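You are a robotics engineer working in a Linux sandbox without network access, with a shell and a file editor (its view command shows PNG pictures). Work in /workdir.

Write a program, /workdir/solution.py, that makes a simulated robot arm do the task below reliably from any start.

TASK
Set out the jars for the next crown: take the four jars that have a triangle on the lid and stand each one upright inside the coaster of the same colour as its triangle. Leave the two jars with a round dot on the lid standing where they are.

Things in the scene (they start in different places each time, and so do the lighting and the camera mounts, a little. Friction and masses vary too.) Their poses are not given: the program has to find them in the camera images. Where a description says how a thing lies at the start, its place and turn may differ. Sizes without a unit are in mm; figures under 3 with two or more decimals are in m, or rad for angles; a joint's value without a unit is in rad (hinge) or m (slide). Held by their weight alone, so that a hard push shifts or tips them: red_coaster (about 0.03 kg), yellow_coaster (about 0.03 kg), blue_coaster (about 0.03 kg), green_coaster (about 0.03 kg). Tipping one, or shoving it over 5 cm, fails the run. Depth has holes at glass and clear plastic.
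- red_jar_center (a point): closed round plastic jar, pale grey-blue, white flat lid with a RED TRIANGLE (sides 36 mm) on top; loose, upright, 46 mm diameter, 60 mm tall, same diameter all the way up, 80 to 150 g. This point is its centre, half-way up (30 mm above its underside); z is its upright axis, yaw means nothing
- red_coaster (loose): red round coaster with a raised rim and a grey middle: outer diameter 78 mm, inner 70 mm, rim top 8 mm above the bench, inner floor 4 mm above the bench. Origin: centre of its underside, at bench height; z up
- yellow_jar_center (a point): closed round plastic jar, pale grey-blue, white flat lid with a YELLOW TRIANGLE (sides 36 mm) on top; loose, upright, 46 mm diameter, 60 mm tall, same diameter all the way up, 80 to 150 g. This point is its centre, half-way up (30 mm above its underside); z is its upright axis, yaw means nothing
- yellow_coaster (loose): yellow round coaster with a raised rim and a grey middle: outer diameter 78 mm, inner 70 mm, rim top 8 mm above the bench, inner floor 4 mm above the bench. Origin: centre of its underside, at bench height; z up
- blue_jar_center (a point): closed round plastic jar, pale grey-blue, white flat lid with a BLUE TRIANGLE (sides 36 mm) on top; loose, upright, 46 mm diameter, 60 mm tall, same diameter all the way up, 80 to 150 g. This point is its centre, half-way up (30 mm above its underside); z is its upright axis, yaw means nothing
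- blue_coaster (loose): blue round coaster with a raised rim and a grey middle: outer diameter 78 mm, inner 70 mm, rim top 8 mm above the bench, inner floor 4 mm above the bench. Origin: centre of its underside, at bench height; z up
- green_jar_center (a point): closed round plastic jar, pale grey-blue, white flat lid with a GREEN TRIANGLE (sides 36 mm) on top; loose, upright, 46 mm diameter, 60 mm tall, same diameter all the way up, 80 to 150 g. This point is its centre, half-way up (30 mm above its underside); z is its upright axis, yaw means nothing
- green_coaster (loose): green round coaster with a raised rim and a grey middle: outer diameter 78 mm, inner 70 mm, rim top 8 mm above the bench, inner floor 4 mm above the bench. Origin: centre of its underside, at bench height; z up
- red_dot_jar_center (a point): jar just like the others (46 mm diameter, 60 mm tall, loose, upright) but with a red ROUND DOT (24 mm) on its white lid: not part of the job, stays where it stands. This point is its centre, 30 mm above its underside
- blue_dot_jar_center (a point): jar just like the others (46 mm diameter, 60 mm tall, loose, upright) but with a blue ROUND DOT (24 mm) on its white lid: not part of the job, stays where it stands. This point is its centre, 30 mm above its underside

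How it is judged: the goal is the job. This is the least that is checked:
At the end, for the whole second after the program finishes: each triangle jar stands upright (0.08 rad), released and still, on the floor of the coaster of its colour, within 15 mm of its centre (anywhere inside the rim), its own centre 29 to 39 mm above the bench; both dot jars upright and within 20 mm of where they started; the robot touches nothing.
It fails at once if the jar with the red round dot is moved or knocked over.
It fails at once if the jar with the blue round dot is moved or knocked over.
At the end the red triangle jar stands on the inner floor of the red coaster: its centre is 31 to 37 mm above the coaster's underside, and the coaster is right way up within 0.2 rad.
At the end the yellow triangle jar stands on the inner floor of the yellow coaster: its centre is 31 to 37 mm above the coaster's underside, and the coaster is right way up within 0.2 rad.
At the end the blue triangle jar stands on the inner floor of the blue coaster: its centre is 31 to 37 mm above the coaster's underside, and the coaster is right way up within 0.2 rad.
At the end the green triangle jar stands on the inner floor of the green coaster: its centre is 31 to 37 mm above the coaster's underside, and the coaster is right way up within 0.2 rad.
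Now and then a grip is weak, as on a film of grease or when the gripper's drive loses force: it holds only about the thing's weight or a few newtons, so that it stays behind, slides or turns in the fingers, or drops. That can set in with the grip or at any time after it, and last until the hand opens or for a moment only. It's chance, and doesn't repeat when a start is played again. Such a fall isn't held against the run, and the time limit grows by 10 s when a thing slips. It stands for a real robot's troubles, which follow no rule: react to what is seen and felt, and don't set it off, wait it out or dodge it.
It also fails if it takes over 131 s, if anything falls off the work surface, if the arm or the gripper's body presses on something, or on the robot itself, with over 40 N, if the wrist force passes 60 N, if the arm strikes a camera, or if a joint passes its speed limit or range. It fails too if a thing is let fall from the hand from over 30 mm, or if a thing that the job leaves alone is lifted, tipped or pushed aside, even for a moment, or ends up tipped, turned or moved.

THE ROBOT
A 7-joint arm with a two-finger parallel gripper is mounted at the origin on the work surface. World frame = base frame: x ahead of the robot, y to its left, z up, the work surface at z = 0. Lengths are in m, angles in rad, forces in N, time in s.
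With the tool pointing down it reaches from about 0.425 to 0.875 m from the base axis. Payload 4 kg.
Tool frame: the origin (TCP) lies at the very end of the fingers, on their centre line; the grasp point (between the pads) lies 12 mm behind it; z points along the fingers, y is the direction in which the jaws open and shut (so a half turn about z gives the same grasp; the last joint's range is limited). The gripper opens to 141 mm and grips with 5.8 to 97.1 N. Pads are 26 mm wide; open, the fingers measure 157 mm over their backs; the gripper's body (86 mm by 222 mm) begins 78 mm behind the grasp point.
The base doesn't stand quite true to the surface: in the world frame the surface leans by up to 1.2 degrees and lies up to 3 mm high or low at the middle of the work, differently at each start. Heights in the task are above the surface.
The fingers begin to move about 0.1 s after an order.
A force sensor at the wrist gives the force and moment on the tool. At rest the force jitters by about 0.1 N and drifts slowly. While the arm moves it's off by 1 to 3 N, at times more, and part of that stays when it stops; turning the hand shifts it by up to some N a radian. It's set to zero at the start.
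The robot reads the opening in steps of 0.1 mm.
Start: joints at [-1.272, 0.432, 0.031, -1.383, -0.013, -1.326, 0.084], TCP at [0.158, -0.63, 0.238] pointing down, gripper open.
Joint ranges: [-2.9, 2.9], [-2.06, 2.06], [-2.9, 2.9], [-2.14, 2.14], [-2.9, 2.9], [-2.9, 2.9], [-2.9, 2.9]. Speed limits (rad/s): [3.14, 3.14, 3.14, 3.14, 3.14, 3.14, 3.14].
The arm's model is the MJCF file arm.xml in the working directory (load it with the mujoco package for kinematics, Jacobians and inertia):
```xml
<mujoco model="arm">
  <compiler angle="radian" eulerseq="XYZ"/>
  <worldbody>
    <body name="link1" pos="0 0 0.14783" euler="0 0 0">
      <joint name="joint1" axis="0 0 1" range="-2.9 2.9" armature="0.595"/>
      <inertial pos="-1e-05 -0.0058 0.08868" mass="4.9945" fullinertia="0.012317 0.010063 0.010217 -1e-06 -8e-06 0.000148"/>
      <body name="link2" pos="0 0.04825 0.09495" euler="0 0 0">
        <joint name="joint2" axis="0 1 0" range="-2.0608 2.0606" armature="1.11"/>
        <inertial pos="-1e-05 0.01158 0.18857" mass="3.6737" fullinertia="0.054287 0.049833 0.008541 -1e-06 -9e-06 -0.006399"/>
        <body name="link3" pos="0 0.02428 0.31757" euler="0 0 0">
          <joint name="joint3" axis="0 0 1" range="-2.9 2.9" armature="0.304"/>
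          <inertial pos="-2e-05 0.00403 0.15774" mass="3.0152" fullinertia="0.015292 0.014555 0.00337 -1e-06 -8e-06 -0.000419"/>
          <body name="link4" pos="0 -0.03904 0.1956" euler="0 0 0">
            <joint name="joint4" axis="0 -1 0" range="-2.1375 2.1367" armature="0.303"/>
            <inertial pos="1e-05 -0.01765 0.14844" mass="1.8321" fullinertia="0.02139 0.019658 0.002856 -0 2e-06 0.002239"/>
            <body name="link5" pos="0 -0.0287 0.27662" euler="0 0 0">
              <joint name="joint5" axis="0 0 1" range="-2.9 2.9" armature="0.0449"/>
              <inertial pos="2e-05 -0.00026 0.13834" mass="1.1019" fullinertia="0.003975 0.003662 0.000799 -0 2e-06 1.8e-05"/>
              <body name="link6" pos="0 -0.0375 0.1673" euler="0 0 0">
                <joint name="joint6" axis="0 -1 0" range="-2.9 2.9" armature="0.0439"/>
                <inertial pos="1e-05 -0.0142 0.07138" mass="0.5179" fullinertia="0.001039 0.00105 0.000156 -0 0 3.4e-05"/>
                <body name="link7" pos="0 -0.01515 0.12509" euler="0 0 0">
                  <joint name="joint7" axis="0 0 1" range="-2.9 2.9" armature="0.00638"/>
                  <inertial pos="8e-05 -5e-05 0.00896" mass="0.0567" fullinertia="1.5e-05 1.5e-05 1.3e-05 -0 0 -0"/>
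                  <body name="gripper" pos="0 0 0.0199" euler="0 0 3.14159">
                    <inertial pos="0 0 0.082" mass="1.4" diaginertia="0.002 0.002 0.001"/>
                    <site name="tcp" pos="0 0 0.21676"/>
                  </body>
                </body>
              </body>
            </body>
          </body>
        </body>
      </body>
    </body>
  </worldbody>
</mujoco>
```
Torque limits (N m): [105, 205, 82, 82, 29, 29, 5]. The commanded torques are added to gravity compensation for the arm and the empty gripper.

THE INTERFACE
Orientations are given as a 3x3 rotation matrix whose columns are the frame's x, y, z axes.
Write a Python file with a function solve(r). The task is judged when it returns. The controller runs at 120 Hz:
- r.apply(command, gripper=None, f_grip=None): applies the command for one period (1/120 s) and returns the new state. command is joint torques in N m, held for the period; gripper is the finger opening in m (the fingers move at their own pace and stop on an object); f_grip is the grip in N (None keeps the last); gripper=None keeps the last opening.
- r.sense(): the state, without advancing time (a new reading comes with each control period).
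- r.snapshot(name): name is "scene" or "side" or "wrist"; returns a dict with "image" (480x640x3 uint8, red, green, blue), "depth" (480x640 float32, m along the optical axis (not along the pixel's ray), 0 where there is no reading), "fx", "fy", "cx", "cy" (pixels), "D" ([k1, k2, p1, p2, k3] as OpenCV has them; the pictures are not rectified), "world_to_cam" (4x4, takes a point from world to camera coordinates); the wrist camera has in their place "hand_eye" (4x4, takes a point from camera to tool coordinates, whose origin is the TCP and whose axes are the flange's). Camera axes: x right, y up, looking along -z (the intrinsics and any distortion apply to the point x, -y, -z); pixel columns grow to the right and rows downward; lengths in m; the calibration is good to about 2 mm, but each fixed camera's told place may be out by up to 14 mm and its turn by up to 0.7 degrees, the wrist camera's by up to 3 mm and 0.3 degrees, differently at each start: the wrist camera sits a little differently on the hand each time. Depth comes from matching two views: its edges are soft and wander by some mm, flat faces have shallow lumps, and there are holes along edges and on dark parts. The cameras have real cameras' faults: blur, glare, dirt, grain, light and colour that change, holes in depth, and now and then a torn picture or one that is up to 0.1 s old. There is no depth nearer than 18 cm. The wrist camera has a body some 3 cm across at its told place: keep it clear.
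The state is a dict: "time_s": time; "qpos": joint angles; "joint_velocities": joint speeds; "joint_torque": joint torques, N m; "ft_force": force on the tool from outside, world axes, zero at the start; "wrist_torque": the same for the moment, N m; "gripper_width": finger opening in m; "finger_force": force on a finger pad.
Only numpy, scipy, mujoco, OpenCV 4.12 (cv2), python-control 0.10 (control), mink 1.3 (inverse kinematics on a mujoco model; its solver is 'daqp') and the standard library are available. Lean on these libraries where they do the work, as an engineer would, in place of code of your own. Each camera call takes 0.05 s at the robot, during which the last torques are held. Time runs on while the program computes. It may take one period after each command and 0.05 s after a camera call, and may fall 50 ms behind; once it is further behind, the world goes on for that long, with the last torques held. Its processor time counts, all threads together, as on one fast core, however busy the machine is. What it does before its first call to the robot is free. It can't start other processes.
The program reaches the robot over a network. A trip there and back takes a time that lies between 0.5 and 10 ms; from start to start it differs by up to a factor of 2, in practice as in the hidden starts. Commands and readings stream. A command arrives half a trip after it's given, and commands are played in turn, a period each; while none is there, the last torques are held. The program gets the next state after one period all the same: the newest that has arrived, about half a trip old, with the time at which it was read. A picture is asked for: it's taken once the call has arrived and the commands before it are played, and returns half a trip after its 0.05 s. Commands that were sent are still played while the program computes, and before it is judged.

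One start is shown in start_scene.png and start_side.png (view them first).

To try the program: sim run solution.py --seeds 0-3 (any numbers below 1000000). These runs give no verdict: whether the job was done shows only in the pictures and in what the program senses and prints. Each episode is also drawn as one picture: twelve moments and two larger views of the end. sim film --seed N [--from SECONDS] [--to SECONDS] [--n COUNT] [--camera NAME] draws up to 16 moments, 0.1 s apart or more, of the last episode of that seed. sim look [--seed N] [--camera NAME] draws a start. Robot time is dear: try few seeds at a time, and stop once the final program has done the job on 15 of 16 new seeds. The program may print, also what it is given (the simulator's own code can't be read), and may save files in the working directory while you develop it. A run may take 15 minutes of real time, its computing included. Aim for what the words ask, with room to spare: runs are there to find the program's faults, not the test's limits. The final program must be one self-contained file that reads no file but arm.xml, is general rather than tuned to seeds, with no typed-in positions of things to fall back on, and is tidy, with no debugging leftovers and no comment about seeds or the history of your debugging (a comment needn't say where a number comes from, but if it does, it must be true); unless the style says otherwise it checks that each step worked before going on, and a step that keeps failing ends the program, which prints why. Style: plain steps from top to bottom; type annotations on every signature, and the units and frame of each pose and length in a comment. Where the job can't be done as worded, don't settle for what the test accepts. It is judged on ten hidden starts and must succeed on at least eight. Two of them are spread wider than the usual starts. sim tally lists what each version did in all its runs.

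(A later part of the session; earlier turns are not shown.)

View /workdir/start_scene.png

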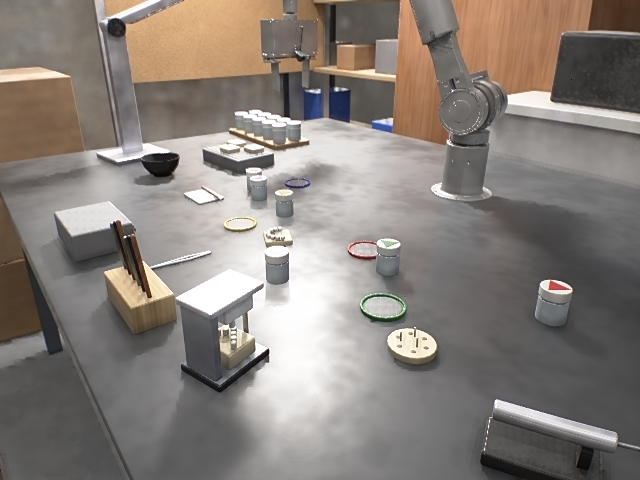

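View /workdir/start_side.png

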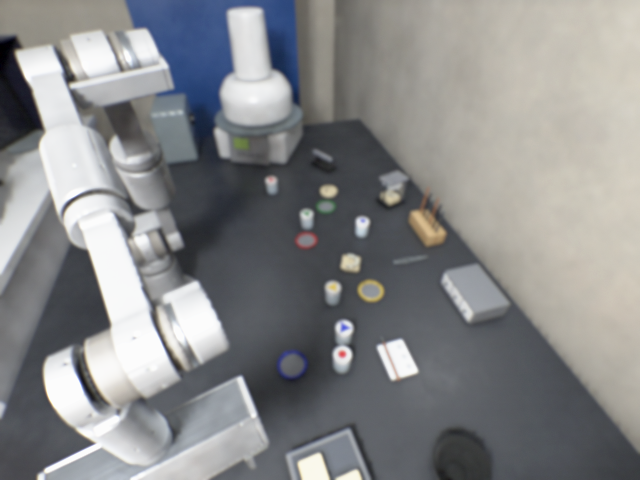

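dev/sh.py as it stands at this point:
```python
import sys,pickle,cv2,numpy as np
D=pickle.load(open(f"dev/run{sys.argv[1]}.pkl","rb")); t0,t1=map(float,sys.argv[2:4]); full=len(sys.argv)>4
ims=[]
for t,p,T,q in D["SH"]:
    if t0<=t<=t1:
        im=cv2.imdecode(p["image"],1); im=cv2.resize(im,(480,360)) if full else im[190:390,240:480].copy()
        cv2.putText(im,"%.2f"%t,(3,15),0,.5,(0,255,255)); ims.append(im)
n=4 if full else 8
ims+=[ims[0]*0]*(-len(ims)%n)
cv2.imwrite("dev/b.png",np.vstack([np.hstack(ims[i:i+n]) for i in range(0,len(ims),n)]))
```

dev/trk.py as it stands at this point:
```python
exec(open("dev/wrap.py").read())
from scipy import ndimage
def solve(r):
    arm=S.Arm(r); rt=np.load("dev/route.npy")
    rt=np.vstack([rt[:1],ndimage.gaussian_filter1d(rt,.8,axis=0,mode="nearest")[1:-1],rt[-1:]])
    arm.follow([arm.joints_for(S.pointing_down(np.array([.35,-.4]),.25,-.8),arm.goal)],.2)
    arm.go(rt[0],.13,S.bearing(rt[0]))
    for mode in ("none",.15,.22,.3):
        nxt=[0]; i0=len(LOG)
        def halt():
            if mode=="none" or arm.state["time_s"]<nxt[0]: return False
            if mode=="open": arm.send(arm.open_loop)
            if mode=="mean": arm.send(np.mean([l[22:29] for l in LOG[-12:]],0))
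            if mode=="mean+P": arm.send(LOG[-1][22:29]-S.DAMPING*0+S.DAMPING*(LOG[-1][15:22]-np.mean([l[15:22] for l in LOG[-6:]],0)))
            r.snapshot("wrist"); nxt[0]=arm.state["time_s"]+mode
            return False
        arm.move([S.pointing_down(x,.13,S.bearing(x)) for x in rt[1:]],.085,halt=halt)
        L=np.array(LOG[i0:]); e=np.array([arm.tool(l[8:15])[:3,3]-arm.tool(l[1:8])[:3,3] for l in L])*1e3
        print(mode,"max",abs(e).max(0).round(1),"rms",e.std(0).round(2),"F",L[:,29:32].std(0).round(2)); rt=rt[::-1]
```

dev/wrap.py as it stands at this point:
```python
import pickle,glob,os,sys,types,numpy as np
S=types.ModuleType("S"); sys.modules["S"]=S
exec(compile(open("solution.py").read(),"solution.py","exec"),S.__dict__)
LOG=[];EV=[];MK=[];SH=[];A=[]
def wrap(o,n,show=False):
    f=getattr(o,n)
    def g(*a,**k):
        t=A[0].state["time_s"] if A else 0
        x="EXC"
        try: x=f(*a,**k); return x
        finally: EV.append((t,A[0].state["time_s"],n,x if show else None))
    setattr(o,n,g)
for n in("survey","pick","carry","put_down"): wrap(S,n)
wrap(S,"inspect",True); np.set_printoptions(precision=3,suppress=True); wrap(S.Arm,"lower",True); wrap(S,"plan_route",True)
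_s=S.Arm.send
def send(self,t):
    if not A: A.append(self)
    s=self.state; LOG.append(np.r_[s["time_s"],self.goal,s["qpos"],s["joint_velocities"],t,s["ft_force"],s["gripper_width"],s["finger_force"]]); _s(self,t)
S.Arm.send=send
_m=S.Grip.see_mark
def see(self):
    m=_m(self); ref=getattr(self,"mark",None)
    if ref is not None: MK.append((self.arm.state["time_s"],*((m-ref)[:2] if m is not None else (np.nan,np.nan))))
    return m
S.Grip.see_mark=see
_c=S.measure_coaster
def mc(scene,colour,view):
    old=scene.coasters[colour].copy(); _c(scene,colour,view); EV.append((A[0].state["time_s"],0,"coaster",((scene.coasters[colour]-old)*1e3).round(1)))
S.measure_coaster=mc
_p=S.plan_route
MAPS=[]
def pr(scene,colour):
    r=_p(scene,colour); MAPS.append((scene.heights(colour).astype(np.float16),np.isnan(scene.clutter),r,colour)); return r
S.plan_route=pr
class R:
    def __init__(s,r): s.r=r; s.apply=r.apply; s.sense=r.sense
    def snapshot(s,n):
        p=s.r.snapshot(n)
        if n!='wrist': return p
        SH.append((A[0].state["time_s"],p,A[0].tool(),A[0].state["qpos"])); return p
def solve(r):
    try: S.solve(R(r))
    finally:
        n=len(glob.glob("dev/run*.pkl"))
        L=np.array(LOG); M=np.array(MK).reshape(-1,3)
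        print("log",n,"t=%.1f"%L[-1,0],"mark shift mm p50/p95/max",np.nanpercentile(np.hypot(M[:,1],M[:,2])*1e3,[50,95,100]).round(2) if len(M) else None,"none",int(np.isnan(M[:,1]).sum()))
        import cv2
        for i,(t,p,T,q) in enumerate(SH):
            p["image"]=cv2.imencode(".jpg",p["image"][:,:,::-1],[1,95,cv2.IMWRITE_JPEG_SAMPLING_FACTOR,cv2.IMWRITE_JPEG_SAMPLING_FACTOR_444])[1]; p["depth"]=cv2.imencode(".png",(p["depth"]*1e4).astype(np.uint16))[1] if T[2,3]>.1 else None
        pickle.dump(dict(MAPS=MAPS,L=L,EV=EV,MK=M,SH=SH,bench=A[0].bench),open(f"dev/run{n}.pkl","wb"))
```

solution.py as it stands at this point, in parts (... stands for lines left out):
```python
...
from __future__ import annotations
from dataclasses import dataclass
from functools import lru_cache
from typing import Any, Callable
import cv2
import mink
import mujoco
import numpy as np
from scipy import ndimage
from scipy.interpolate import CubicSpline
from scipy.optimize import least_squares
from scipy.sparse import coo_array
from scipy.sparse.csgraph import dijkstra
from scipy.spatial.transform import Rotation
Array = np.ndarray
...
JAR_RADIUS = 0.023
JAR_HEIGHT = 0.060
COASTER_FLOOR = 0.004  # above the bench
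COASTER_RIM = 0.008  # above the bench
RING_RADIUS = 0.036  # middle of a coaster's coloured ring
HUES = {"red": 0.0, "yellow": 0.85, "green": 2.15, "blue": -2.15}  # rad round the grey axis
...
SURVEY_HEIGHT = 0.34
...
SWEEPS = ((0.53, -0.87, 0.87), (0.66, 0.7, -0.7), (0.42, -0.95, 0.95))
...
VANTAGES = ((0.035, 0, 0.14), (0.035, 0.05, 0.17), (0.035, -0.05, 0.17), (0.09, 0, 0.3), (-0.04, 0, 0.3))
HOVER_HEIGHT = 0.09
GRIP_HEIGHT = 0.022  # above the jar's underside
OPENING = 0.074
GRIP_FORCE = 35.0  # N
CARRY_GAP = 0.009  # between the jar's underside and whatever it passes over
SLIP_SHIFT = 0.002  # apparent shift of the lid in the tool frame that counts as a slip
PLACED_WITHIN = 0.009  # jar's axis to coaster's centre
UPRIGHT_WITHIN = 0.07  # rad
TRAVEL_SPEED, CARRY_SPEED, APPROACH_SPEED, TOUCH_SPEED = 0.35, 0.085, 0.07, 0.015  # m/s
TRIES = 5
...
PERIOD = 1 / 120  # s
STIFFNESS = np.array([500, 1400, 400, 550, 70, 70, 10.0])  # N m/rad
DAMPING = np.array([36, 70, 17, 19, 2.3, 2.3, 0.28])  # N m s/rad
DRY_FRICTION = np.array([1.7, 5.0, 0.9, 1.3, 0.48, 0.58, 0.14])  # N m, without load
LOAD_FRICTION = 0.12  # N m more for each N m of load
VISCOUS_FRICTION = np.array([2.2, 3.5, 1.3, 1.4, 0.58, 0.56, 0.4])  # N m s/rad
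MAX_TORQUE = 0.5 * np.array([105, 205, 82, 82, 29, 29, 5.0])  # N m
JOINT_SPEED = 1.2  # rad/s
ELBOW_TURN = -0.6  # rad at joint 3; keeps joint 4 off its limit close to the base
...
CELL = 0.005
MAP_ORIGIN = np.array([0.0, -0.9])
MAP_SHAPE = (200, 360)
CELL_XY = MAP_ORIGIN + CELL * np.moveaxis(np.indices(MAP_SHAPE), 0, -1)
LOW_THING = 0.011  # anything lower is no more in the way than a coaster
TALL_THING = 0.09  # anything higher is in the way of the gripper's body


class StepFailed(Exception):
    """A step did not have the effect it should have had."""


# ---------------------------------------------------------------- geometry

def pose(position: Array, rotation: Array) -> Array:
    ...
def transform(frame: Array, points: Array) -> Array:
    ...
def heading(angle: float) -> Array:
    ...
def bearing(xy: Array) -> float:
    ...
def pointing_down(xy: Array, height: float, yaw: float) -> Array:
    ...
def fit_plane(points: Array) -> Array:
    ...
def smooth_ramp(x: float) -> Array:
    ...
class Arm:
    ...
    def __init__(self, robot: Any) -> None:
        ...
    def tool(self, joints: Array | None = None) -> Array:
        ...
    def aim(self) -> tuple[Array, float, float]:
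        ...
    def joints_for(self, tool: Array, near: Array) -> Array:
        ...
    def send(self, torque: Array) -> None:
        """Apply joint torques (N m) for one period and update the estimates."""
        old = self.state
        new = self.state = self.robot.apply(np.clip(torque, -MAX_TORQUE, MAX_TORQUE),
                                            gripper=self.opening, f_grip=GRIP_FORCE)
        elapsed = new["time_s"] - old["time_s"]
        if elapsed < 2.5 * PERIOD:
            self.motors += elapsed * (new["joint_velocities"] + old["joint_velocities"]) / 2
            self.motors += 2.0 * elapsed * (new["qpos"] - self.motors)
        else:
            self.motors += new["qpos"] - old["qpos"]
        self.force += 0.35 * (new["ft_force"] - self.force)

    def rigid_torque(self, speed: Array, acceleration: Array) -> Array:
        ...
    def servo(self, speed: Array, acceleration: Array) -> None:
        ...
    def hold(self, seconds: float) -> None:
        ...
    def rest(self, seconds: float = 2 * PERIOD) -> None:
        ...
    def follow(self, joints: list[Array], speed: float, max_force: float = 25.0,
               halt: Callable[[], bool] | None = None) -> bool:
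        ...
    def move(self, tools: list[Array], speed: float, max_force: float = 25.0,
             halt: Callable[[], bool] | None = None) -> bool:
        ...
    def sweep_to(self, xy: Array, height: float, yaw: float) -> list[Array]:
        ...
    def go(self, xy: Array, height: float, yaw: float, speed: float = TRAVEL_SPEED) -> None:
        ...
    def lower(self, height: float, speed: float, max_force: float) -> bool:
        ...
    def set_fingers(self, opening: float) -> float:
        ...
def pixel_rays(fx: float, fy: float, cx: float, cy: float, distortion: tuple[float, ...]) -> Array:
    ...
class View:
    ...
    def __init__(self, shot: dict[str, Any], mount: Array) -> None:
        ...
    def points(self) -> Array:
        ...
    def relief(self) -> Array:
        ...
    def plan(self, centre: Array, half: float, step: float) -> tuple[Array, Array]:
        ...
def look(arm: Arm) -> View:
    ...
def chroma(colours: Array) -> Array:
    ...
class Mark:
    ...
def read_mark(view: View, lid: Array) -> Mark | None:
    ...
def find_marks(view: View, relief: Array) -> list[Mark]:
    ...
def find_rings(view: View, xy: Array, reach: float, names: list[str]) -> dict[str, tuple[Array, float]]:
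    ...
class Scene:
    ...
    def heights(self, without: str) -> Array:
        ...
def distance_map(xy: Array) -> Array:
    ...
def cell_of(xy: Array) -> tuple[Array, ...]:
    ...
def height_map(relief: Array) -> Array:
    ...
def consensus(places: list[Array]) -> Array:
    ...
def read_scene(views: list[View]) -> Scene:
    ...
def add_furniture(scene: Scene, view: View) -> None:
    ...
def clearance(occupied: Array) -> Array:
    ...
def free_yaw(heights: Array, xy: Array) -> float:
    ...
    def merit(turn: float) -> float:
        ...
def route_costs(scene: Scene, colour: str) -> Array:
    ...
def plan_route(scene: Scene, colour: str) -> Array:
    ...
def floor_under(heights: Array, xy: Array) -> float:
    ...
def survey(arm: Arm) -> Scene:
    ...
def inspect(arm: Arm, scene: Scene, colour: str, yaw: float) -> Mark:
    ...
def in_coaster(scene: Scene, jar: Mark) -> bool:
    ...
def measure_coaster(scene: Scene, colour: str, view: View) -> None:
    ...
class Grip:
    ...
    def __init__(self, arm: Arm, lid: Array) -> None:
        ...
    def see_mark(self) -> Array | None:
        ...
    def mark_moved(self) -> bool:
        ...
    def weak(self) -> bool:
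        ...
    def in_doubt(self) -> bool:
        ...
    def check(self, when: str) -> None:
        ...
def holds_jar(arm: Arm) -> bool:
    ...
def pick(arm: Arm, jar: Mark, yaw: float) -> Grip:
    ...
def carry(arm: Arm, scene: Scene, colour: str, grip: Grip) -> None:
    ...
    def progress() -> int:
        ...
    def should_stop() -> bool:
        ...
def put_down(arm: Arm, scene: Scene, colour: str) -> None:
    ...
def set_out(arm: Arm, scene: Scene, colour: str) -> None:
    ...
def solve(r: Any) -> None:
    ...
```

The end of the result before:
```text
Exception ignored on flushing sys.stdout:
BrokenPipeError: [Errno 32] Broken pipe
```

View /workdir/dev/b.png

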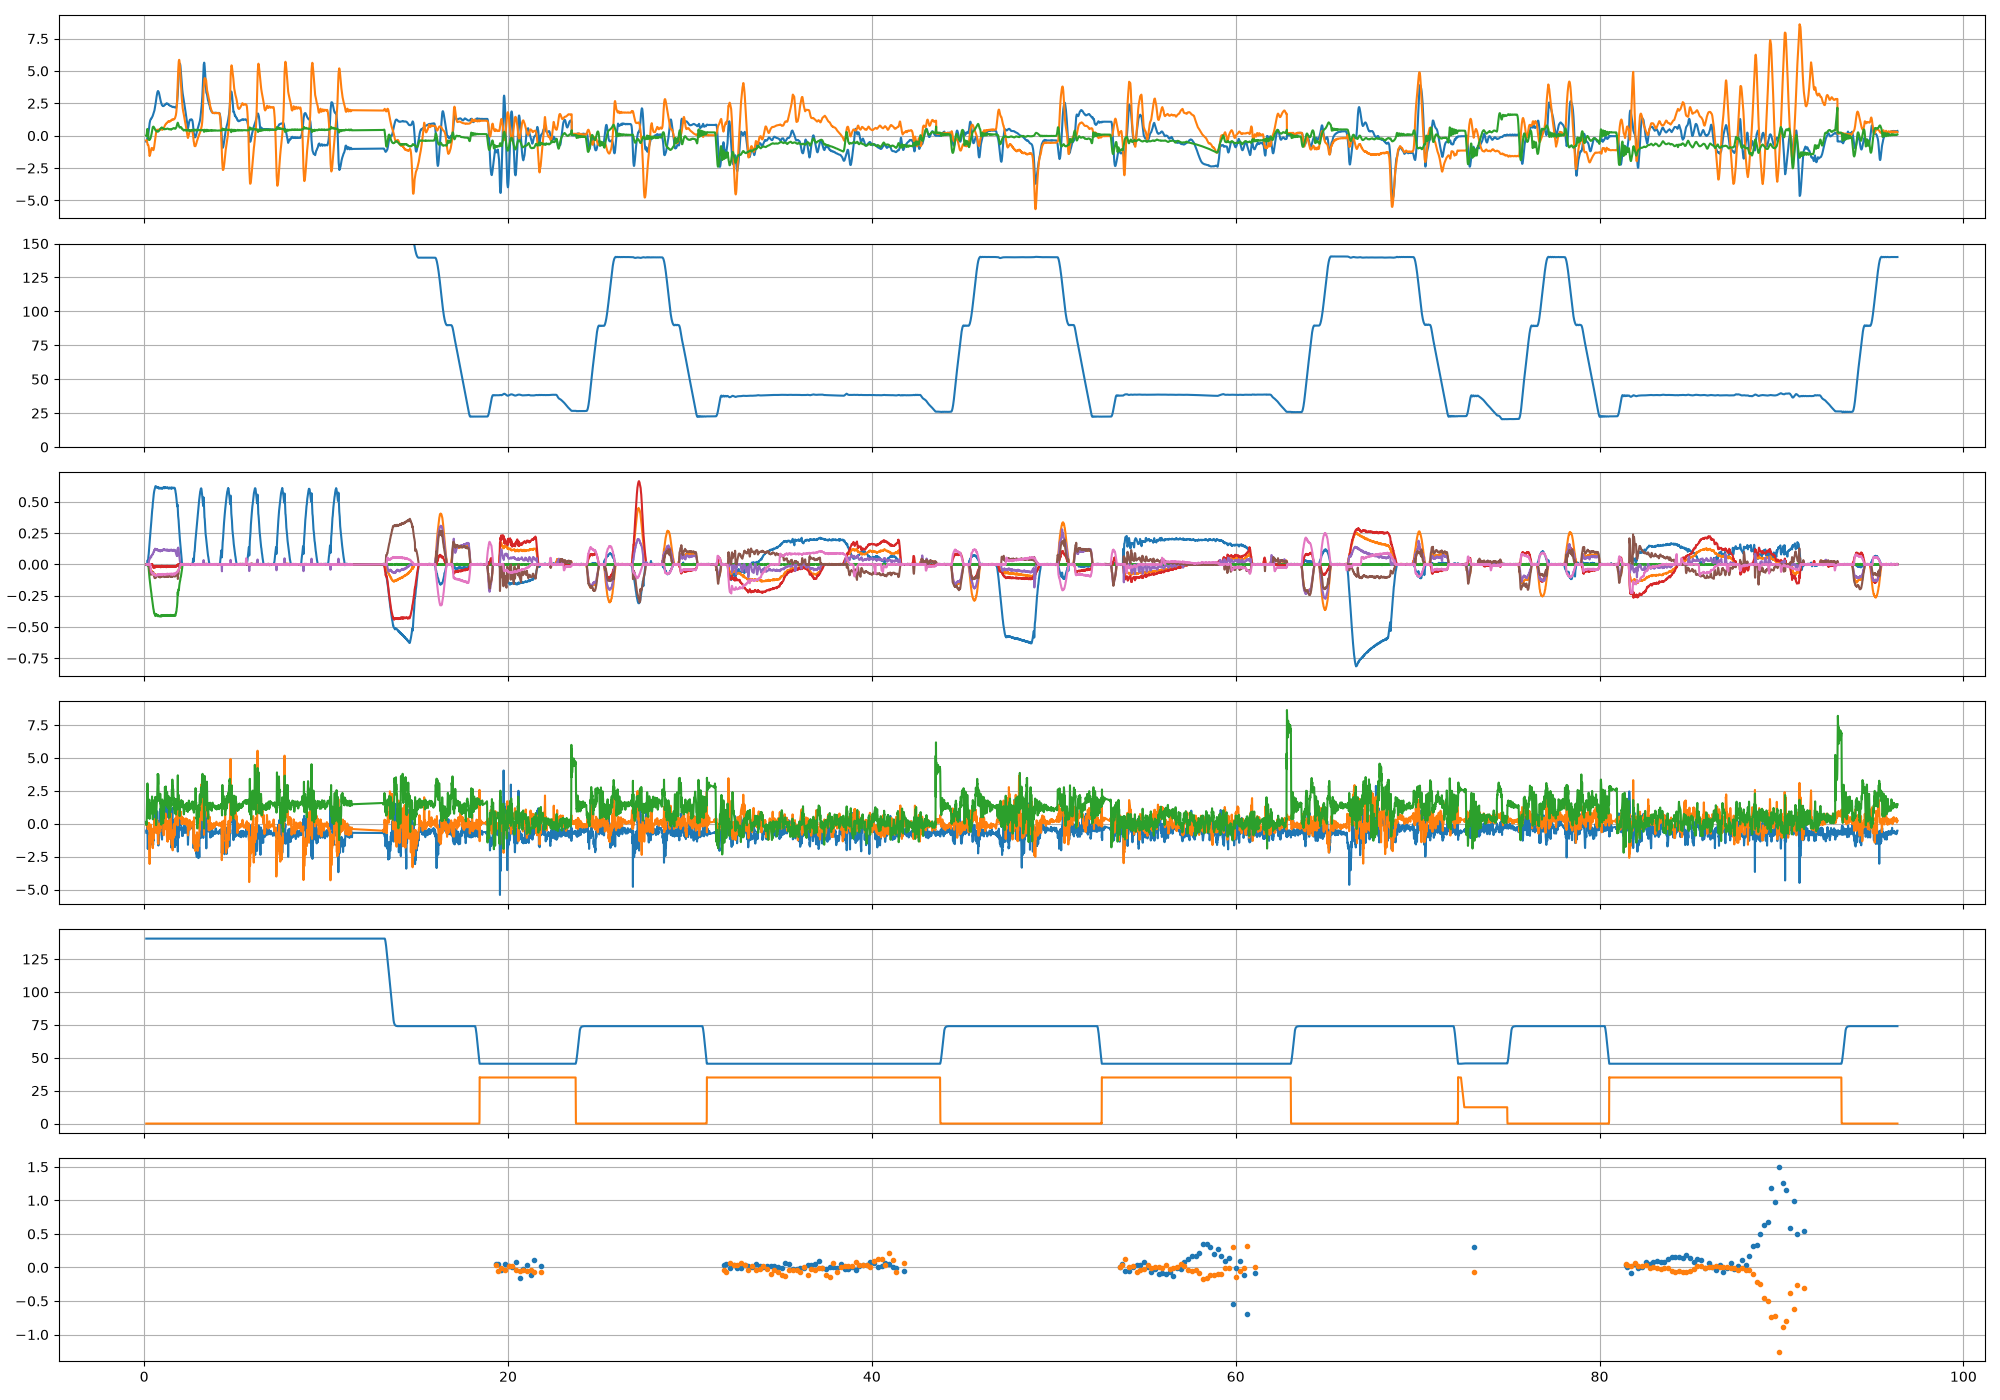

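```bash
cd /workdir; python dev/sh.py 7 88 91.5; python - <<'E'
import pickle,numpy as np,sys
sys.path[:0]=[".","dev"]
D=pickle.load(open("dev/run7.pkl","rb")); np.save("dev/route.npy",D["MAPS"][-1][2][14:])
s=open("solution.py").read()
s=s.replace("if elapsed < 2.5 * PERIOD:","if elapsed < GAP[0]:").replace("self.motors += 2.0 * elapsed *","self.motors += GAP[1] * elapsed *").replace("class StepFailed","GAP=[.02,2.]\nclass StepFailed")
open("dev/sol_t.py","w").write(s)
E
cat > dev/trk.py <<'E'
exec(open("dev/wrap.py").read().replace('open("solution.py")','open("dev/sol_t.py")'))
def solve(r):
    arm=S.Arm(r); rt=np.load("dev/route.npy")
    arm.follow([arm.joints_for(S.pointing_down(np.array([.35,-.4]),.25,-.8),arm.goal)],.2)
    arm.go(rt[0],.13,S.bearing(rt[0]))
    for gap,al,kp,kd,sp in ((.02,2,500,36,.085),(.1,2,500,36,.085),(.1,.7,500,36,.085),(.1,.7,700,44,.085),(.1,.7,500,36,.13),(.1,.7,700,44,.13)):
      S.GAP[:]=gap,al; S.STIFFNESS[0]=kp; S.DAMPING[0]=kd; i0=len(LOG)
      for rep in range(2):
        nxt=[0]
        def halt():
            if arm.state["time_s"]<nxt[0]: return False
            r.snapshot("wrist"); nxt[0]=arm.state["time_s"]+.2
            return False
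        arm.move([S.pointing_down(x,.13,S.bearing(x)) for x in rt[1:]],sp,halt=halt); rt=rt[::-1]
      L=np.array(LOG[i0:]); e=np.array([arm.tool(l[8:15])[:3,3]-arm.tool(l[1:8])[:3,3] for l in L])*1e3
      print(gap,al,kp,kd,sp,"max",abs(e).max(0).round(1),"rms",e.std(0).round(2),"F",L[:,29:32].std(0).round(2))
E
sim run dev/trk.py --seeds 6
```

View /workdir/dev/b.png

```text
seed 6: ran (75.12 s)
  peaks (forces smoothed over 0.04 s; joint_speed as a share of its limit): {'wrist_N': 2.64, 'joint_speed': 0.21}
  printed:
    0.02 2 500 36 0.085 max [2.3 6.6 1.5] rms [0.81 1.67 0.35] F [0.57 0.55 0.53]
    0.1 2 500 36 0.085 max [2.3 6.7 1.8] rms [0.77 1.96 0.37] F [0.55 0.6  0.54]
    0.1 0.7 500 36 0.085 max [2.3 5.3 1.7] rms [0.82 2.12 0.4 ] F [0.58 0.56 0.53]
    0.1 0.7 700 44 0.085 max [3.  6.4 2. ] rms [0.86 2.07 0.46] F [0.56 0.58 0.56]
    0.1 0.7 500 36 0.13 max [2.8 6.1 1.3] rms [1.09 2.66 0.34] F [0.73 0.69 0.66]
    0.1 0.7 700 44 0.13 max [3.1 6.7 1.4] rms [1.33 2.71 0.32] F [0.66 0.75 0.67]
seed 6 drawn, picture: /workdir/pics/film_24_6.png
1 run
Traceback (most recent call last):
  File "/workdir/dev/sh.py", line 2, in <module>
    D=pickle.load(open(f"dev/run{sys.argv[1]}.pkl","rb")); t0,t1=map(float,sys.argv[2:4]); full=len(sys.argv)>4
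  File "/workdir/dev/S.py", line 1, in <module>
    from solution import *
ModuleNotFoundError: No module named 'solution'
```

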